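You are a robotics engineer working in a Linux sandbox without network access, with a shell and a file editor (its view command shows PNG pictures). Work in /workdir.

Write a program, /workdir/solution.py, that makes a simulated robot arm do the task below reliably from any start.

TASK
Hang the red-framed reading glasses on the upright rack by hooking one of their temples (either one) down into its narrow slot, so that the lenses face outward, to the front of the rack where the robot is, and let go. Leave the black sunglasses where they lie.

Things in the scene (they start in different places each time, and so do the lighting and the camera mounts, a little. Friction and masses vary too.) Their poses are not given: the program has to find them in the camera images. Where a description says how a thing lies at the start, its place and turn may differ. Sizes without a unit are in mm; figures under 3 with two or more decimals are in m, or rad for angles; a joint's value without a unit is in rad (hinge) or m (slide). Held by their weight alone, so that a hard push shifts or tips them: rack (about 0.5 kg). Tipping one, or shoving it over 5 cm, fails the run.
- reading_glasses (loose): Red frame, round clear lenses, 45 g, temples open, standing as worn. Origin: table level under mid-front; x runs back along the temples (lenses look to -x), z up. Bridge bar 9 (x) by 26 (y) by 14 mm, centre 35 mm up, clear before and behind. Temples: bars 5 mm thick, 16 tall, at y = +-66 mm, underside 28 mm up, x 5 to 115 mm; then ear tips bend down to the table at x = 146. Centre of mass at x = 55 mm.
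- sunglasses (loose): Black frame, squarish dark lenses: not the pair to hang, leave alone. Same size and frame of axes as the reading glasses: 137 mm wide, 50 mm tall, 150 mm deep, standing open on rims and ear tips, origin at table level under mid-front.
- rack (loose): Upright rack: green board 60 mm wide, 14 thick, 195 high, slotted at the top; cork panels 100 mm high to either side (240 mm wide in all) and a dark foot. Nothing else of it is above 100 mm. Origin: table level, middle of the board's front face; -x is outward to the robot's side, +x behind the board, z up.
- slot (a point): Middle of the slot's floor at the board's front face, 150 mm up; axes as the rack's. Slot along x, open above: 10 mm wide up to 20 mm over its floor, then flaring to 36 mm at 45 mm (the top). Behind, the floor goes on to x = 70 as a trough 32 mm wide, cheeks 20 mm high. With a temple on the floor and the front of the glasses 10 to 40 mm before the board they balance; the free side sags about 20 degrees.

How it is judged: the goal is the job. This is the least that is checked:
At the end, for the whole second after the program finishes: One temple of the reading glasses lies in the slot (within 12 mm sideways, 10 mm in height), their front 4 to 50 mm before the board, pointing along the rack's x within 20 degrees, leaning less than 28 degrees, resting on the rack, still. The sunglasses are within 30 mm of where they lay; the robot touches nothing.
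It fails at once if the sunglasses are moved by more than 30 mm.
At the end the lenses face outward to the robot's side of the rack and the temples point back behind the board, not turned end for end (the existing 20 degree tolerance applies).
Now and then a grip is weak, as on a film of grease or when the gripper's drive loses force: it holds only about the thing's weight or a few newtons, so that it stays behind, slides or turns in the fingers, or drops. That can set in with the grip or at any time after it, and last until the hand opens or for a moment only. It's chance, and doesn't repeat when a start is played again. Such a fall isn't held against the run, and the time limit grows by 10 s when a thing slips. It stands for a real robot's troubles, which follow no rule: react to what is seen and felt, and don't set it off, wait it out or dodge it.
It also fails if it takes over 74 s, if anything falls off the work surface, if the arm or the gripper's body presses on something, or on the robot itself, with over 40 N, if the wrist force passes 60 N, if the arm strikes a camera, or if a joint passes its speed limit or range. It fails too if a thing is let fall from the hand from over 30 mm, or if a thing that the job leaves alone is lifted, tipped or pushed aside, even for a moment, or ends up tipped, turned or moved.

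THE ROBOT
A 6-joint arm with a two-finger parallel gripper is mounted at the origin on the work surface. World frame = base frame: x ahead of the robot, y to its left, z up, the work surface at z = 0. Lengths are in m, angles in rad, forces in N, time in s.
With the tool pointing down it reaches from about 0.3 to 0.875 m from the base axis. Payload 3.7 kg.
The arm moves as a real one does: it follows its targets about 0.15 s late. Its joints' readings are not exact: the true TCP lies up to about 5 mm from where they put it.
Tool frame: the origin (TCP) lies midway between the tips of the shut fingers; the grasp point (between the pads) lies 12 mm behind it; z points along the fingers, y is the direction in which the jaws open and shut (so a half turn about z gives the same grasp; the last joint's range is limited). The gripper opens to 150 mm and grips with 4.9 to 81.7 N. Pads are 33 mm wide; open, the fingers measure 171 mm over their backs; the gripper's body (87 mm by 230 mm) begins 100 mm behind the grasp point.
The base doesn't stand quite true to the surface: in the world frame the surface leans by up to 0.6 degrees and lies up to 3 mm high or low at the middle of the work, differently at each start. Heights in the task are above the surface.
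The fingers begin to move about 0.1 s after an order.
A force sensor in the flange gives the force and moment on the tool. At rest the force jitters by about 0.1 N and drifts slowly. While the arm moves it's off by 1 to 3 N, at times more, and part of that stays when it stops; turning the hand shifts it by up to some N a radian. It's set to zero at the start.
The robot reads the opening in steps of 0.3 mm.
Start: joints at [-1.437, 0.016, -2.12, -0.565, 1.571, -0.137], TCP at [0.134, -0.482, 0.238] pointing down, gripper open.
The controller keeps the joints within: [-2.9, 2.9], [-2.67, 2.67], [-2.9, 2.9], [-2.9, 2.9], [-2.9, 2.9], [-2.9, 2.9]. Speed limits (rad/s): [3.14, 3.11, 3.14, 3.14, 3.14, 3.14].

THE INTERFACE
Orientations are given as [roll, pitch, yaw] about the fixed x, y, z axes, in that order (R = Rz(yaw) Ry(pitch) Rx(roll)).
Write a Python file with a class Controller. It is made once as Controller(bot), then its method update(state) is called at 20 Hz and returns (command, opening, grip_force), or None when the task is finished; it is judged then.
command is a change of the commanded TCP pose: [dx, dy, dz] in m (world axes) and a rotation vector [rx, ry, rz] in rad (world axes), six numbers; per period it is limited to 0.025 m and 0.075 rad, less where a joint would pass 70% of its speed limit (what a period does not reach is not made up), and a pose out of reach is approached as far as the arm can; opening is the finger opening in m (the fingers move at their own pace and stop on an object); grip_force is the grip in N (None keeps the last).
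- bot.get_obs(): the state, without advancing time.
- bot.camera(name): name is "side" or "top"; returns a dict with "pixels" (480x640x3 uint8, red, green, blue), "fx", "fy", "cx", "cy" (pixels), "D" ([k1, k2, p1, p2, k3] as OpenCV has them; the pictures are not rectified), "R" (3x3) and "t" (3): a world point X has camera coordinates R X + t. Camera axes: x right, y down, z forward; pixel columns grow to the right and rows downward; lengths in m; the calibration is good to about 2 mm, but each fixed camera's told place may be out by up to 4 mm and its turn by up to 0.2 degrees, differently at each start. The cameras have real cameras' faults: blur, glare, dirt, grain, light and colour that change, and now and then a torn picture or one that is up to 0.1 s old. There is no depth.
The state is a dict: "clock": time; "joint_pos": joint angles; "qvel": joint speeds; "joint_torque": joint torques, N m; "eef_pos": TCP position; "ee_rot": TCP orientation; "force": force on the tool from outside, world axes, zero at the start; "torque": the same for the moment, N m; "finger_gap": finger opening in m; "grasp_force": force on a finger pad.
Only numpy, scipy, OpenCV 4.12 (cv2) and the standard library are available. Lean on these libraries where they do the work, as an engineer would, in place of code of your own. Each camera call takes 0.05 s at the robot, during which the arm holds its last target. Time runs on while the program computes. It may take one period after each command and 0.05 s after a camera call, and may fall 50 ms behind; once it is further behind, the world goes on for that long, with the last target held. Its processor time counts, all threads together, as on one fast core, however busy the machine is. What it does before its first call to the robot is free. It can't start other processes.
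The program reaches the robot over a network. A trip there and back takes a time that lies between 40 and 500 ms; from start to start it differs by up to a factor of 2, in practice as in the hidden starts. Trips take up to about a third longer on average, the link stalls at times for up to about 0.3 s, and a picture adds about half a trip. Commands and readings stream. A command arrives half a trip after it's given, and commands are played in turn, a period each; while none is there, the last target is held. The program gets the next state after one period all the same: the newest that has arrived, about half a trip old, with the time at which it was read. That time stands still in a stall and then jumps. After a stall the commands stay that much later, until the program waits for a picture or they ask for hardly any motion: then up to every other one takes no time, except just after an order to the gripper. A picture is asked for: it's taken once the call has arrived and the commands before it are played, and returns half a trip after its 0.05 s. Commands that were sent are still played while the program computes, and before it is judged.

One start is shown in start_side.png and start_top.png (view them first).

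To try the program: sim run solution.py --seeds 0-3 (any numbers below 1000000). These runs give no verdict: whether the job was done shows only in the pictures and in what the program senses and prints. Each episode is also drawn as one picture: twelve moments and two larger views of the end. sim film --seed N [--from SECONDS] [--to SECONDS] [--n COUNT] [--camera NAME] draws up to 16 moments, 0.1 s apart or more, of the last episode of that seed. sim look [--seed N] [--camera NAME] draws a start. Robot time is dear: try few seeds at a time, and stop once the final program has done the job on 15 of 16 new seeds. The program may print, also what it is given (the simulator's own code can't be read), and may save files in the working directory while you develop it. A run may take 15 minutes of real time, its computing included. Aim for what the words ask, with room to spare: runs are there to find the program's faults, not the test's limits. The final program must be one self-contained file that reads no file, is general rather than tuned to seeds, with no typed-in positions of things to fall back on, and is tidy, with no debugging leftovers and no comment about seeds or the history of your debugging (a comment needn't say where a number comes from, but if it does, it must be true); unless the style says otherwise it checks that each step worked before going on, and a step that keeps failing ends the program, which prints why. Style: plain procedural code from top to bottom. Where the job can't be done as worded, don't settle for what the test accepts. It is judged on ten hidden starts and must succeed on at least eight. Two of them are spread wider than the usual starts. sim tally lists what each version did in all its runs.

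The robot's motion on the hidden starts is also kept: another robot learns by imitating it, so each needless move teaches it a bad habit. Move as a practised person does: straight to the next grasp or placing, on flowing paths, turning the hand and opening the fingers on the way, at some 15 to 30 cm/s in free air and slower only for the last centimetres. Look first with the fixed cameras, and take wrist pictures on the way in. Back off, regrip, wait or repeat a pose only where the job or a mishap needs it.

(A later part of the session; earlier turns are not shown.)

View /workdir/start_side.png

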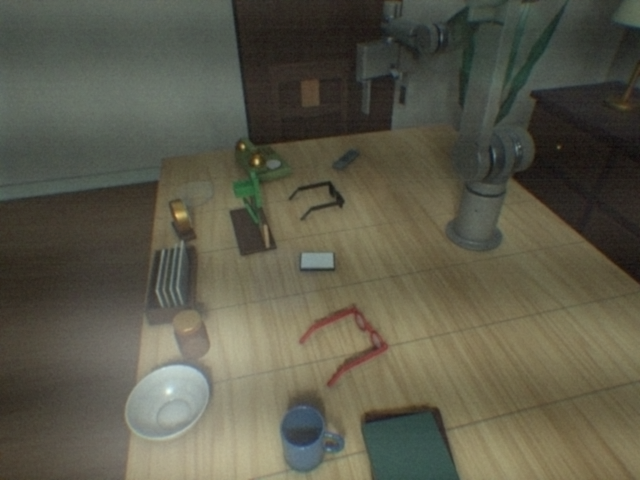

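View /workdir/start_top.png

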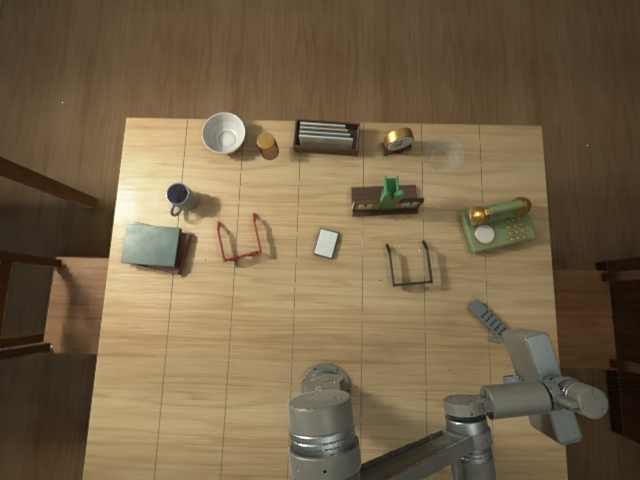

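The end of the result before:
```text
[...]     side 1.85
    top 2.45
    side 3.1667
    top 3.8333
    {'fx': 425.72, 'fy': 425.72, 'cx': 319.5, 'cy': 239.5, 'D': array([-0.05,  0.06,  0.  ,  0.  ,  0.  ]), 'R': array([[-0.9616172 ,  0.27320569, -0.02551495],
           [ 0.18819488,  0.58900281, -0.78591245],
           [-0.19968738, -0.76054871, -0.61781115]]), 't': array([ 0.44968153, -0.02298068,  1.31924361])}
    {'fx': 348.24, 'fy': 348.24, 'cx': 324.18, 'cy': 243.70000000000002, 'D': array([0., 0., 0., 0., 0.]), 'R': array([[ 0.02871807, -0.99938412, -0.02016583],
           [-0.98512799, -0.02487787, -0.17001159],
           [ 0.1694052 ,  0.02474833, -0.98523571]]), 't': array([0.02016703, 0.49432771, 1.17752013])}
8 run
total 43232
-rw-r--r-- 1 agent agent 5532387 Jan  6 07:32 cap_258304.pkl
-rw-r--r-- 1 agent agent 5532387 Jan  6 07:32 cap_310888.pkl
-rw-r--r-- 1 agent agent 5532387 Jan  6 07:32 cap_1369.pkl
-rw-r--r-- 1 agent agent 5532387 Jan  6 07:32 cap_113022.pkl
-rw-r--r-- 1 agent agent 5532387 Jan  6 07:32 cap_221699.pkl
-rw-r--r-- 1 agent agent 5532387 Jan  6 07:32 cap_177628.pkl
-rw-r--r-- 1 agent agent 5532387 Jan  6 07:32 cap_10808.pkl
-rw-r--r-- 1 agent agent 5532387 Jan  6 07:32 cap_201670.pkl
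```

```bash
cd /workdir/data; i=0; for f in 113022 310888 1369 258304 221699 177628 10808 201670; do mv cap_$f.pkl s$i.pkl; i=$((i+1)); done; cd ..
cat > crop.py <<'E'
import pickle,cv2,numpy as np
def proj(c,P):
    return cv2.projectPoints(np.asarray(P,float).reshape(-1,3),cv2.Rodrigues(c['R'])[0],c['t'],np.array([[c['fx'],0,c['cx']],[0,c['fy'],c['cy']],[0,0,1]]),c['D'])[0].reshape(-1,2)
rows={'top':[],'side':[]}
for s in range(8):
    d=pickle.load(open(f'data/s{s}.pkl','rb'))
    for n in rows:
        c=d[n][0]; im=c['pixels'][...,::-1]
        if s==0: print(n,-c['R'].T@c['t'])
        hsv=cv2.cvtColor(np.ascontiguousarray(im),cv2.COLOR_BGR2HSV)
        m=((hsv[...,0]>52)&(hsv[...,0]<75)&(hsv[...,1]>110)&(hsv[...,2]>60)).astype(np.uint8)
        m[:140]=0;m[330:]=0;m[:,430:]=0;m[:,:190]=0
        k,l,st,ce=cv2.connectedComponentsWithStats(m); j=1+np.argmax(st[1:,4]); x,y=ce[j].astype(int)
        w=40 if n=='top' else 40
        y+=10 if n=='top' else 20
        rows[n].append(cv2.resize(im[y-w:y+w,x-w:x+w],None,fx=6,fy=6,interpolation=cv2.INTER_CUBIC))
for n in rows:
    cv2.imwrite(f'pics/rack_{n}.png',np.vstack([np.hstack(rows[n][:4]),np.hstack(rows[n][4:])]))
E
python3 crop.py
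```

View /workdir/pics/rack_top.png

View /workdir/pics/rack_side.png

```text
top [0.31069606 0.00506307 1.24065565]
side [0.72203241 0.90156265 0.78722541]
```

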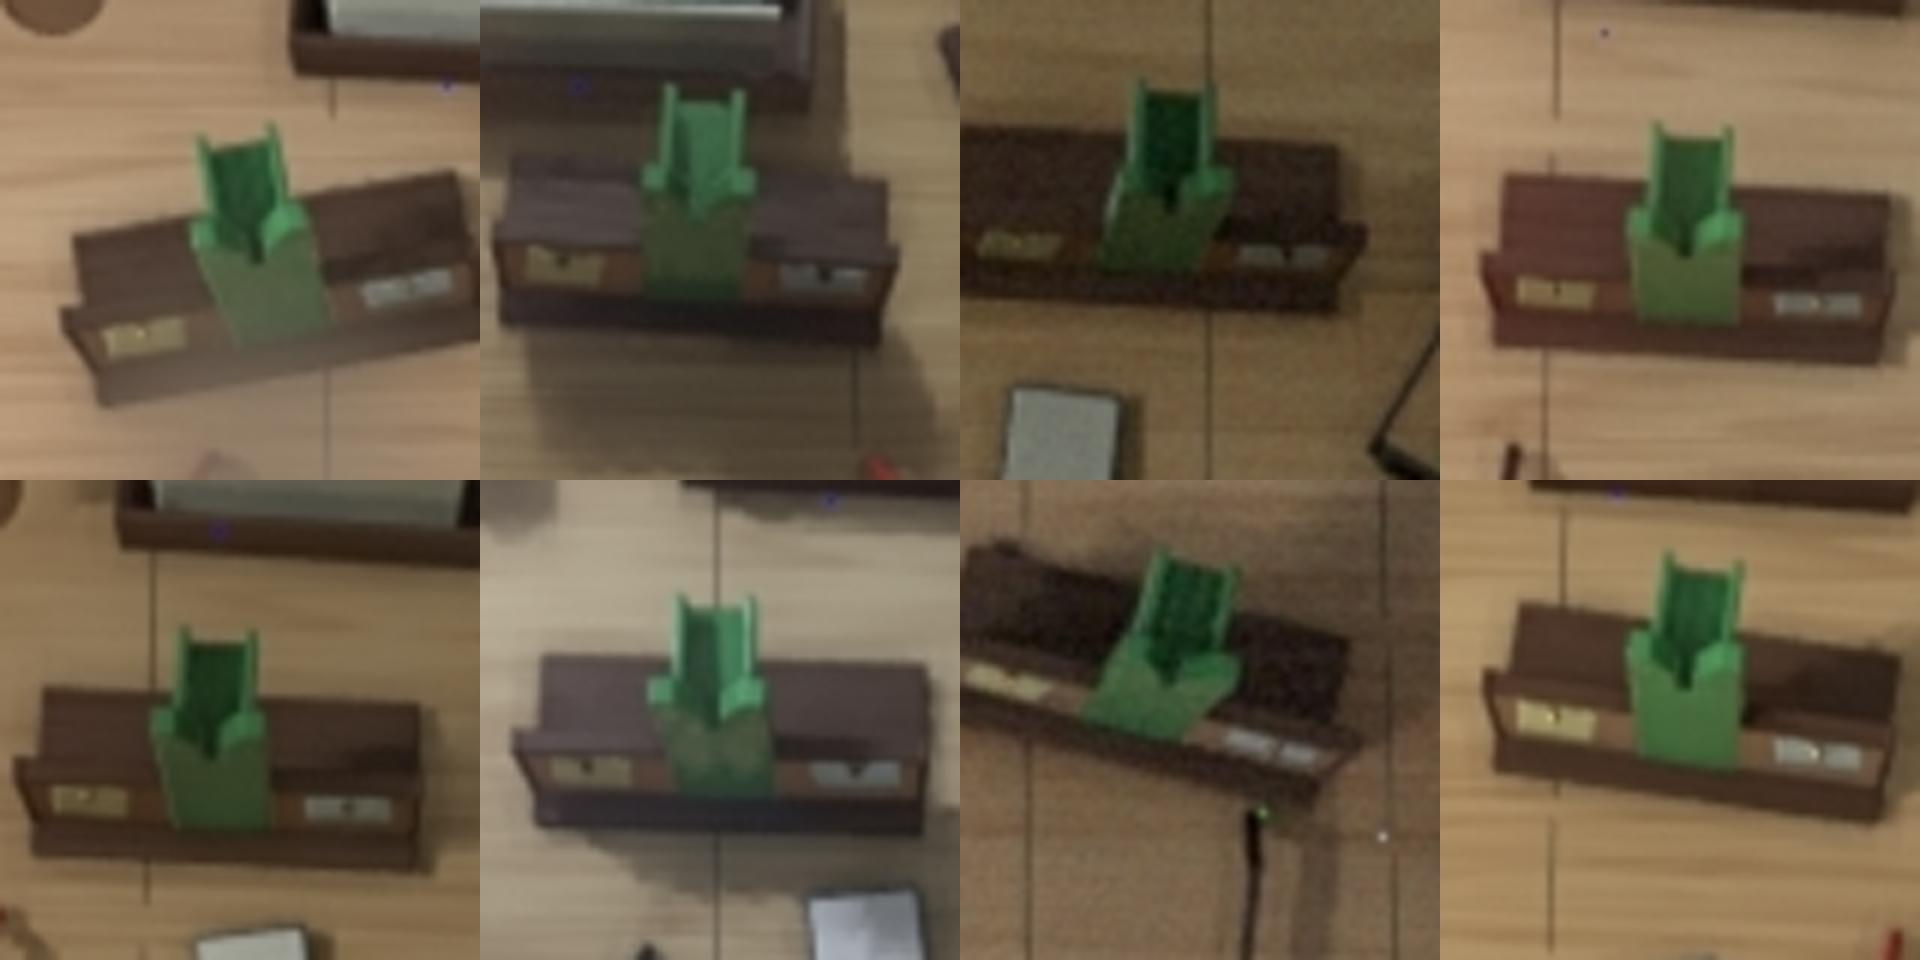

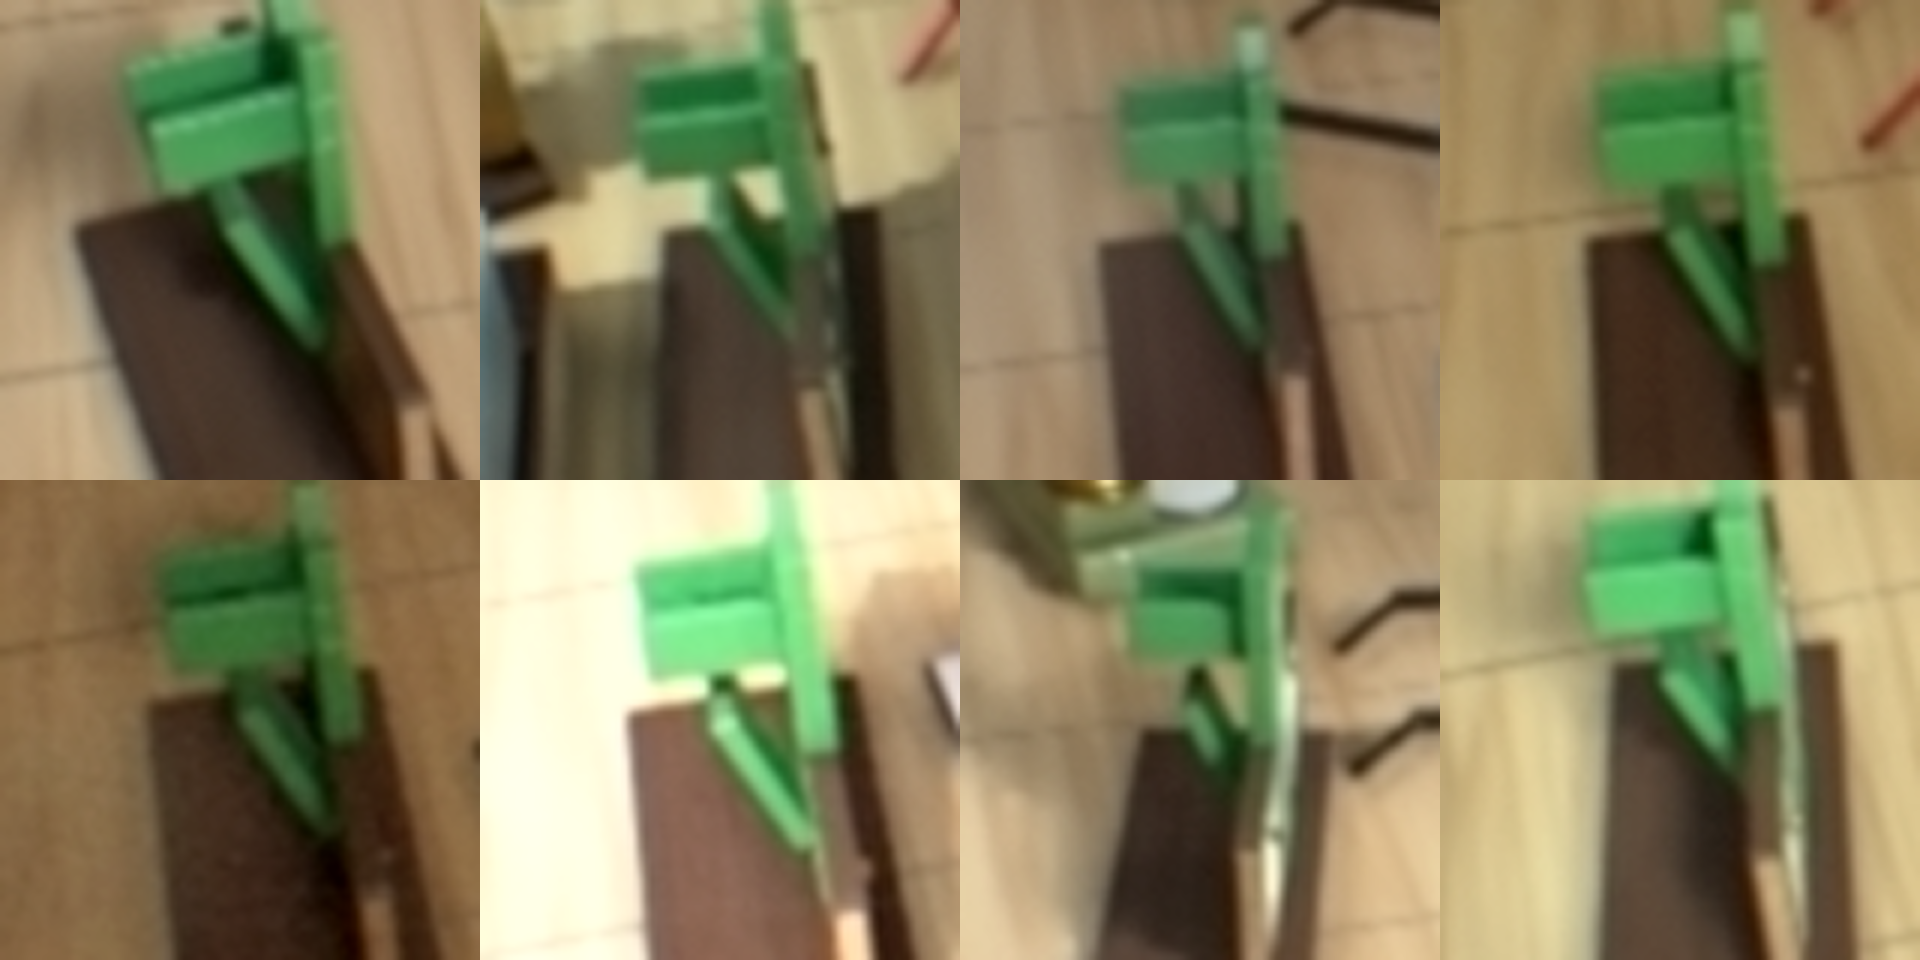

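```bash
cd /workdir; cat > crop2.py <<'E'
import pickle,cv2,numpy as np
rows={'top':[],'side':[]}; red=[];grn=[]
for s in range(8):
    d=pickle.load(open(f'data/s{s}.pkl','rb'))
    for n in rows:
        c=d[n][0]; im=c['pixels'][...,::-1]
        f=cv2.GaussianBlur(im.astype(np.float32),(0,0),.7)+8
        r=np.log(f[...,2]/f[...,1])
        m=((r>.7)&(f[...,2]>70)).astype(np.uint8)
        m[:170]=0;m[400:]=0;m[:,440:]=0;m[:,:190]=0
        k,l,st,ce=cv2.connectedComponentsWithStats(cv2.dilate(m,np.ones((7,7)))); j=1+np.argmax(st[1:,4]); x,y=ce[j].astype(int)
        w=40 if n=='top' else 60
        rows[n].append(cv2.resize(im[y-w:y+w,x-w:x+w],(480,480),interpolation=cv2.INTER_CUBIC))
for n in rows:
    cv2.imwrite(f'pics/gl_{n}.png',np.vstack([np.hstack(rows[n][:4]),np.hstack(rows[n][4:])]))
E
python3 crop2.py
```

View /workdir/pics/gl_top.png

View /workdir/pics/gl_side.png

```text
Traceback (most recent call last):
  File "/workdir/crop2.py", line 11, in <module>
    k,l,st,ce=cv2.connectedComponentsWithStats(cv2.dilate(m,np.ones((7,7)))); j=1+np.argmax(st[1:,4]); x,y=ce[j].astype(int)
                                                                                  ~~~~~~~~~^^^^^^^^^^
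ValueError: attempt to get argmax of an empty sequence
```

```text
The path /workdir/pics/gl_top.png does not exist. Please provide a valid path.
```

```text
The path /workdir/pics/gl_side.png does not exist. Please provide a valid path.
```

```bash
cd /workdir; sed -i 's|r=np.log(f\[...,2\]/f\[...,1\])|r=np.log(f[...,2]/f[...,1])-0.7*np.log(f[...,1]/f[...,0]); r-=np.median(r[200:350,200:440])|; s|r>.7)&(f\[...,2\]>70|r>.4)\&(f[...,2]>70|' crop2.py; python3 crop2.py
```

View /workdir/pics/gl_top.png

View /workdir/pics/gl_side.png

```text
Traceback (most recent call last):
  File "/workdir/crop2.py", line 11, in <module>
    k,l,st,ce=cv2.connectedComponentsWithStats(cv2.dilate(m,np.ones((7,7)))); j=1+np.argmax(st[1:,4]); x,y=ce[j].astype(int)
                                                                                  ~~~~~~~~~^^^^^^^^^^
ValueError: attempt to get argmax of an empty sequence
```

```text
The path /workdir/pics/gl_top.png does not exist. Please provide a valid path.
```

```text
The path /workdir/pics/gl_side.png does not exist. Please provide a valid path.
```

```bash
cd /workdir; cat > m.py <<'E'
import pickle,cv2,numpy as np
for n in ('top','side'):
    ims=[pickle.load(open(f'data/s{s}.pkl','rb'))[n][0]['pixels'][110:400,130:530,::-1] for s in range(8)]
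    cv2.imwrite(f'pics/all_{n}.png',cv2.resize(np.vstack([np.hstack(ims[:4]),np.hstack(ims[4:])]),None,fx=1.25,fy=1.25,interpolation=cv2.INTER_CUBIC))
E
python3 m.py
```

View /workdir/pics/all_top.png

View /workdir/pics/all_side.png

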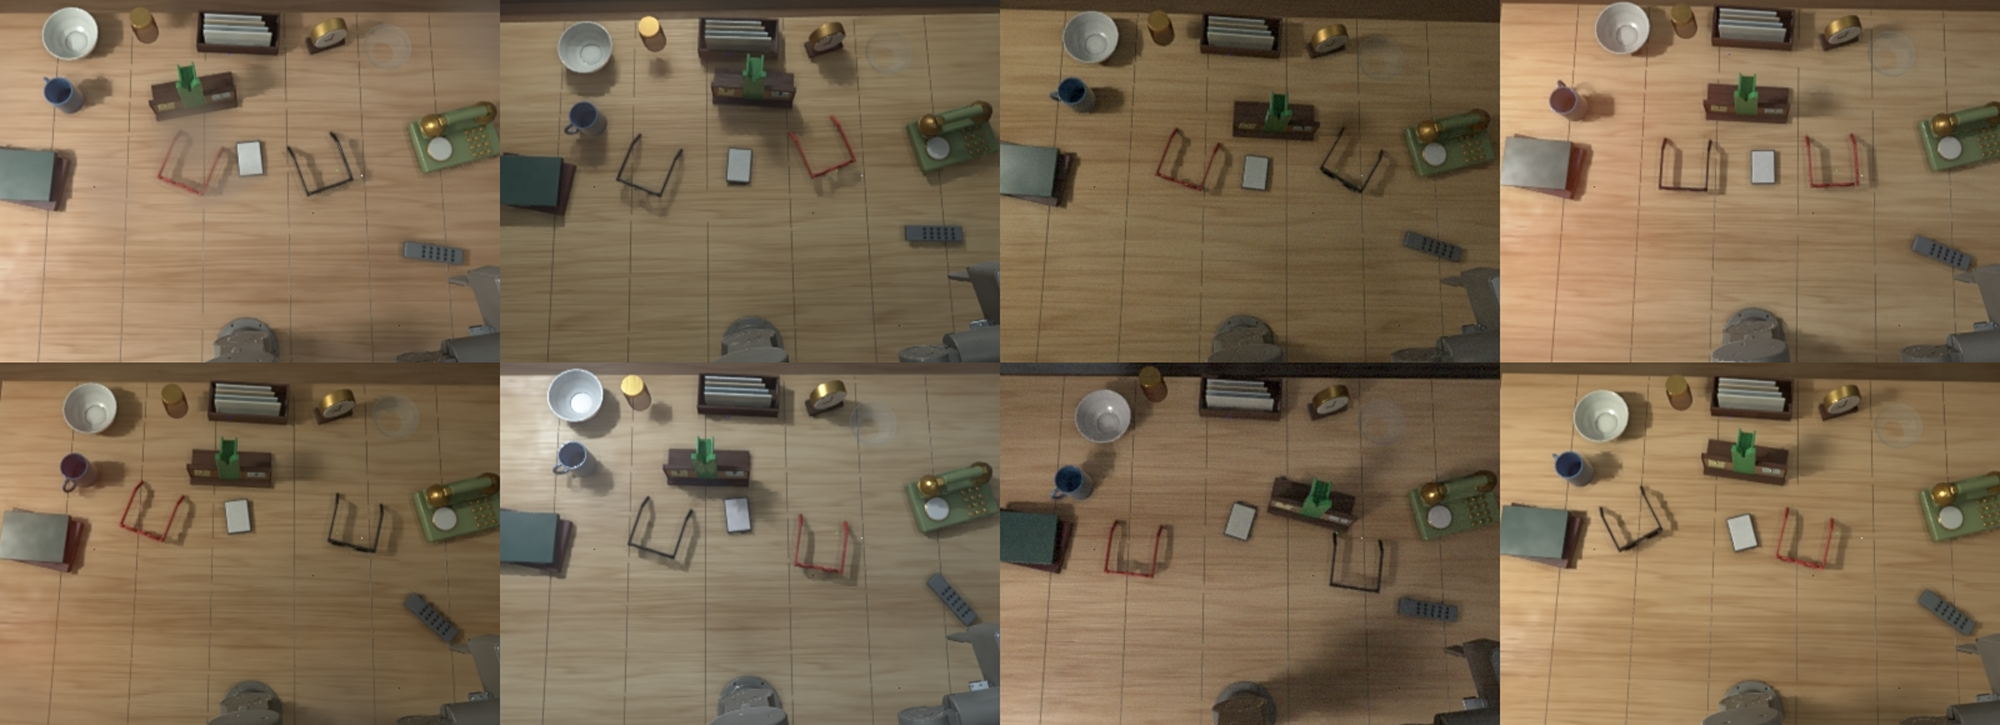

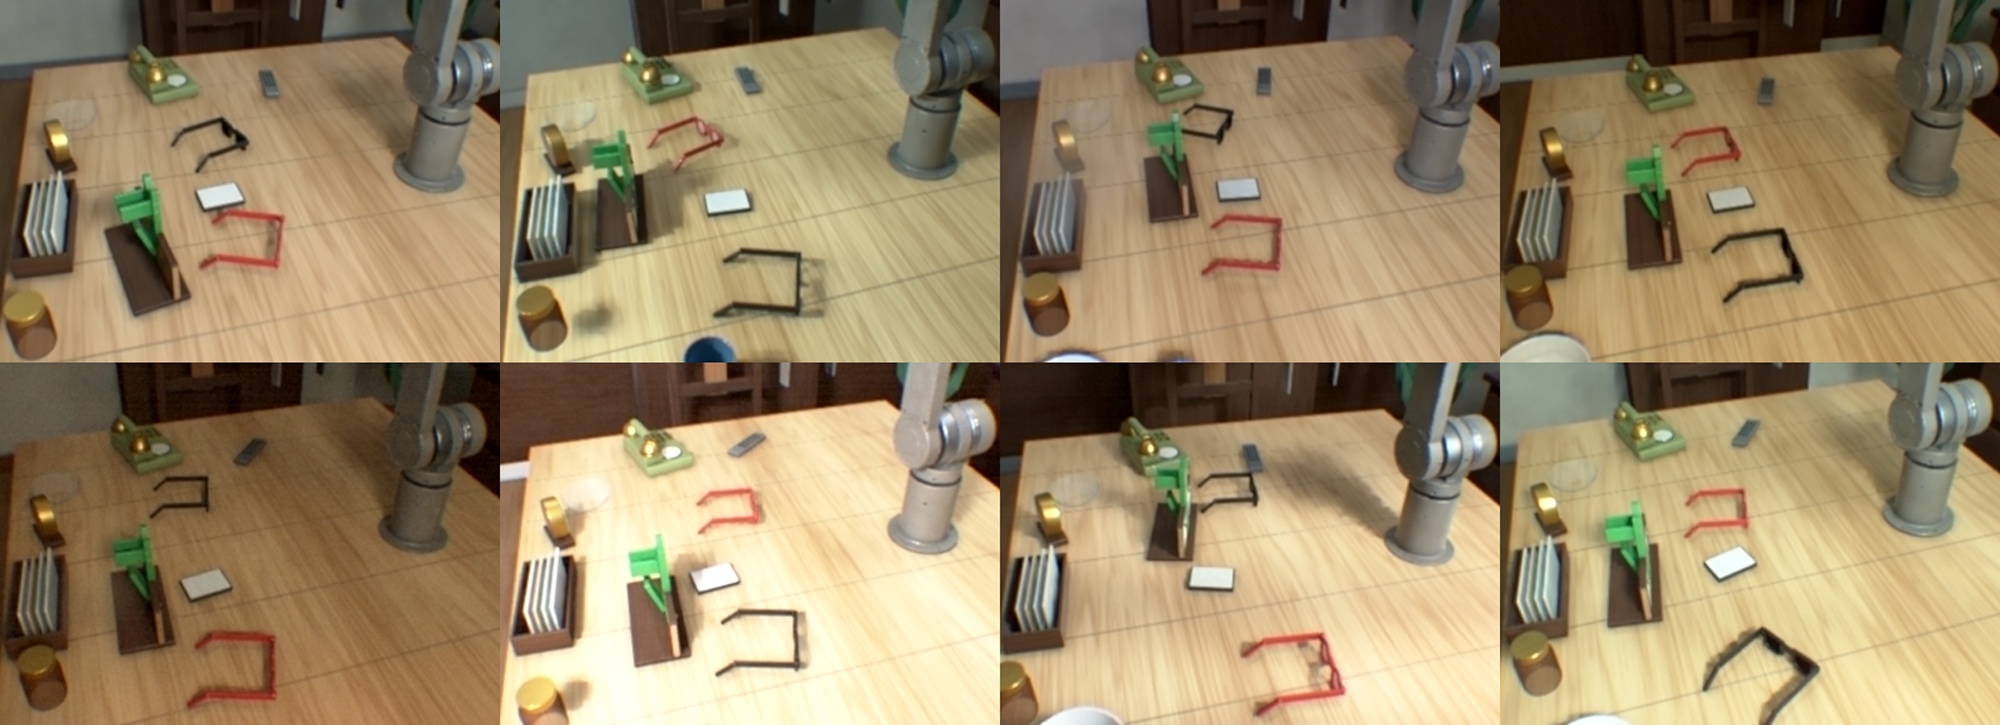

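```bash
cd /workdir; cat > m.py <<'E'
import pickle,cv2,numpy as np
def maps(p):
    f=p.astype(np.float32)
    wood=np.median(f[180:380:4,180:460:4].reshape(-1,3),0)
    f=cv2.GaussianBlur(f/wood,(0,0),0.6).astype(np.float32)
    r,g,b=f[...,0],f[...,1],f[...,2]
    red=(r-g)/(r+g+.3)
    red=cv2.morphologyEx(red,cv2.MORPH_TOPHAT,np.ones((9,9),np.uint8))
    grn=(g-r)/(r+g+.1)
    gb=(g-b)/(b+g+.1)
    return red,grn,gb
for n in ('top','side'):
    ms=[maps(pickle.load(open(f'data/s{s}.pkl','rb'))[n][0]['pixels']) for s in range(8)]
    for k,nm,sc in((0,'red',800),(1,'grn',500)):
        ims=[np.clip(m[k][110:400,130:530]*sc,0,255).astype(np.uint8) for m in ms]
        cv2.imwrite(f'pics/{nm}_{n}.png',cv2.resize(np.vstack([np.hstack(ims[:4]),np.hstack(ims[4:])]),None,fx=1.25,fy=1.25,interpolation=cv2.INTER_CUBIC))
for nm in('red','grn'): cv2.imwrite(f'pics/{nm}.png',np.vstack([cv2.imread(f'pics/{nm}_{n}.png') for n in('top','side')]))
E
python3 m.py
```

View /workdir/pics/red.png

View /workdir/pics/grn.png

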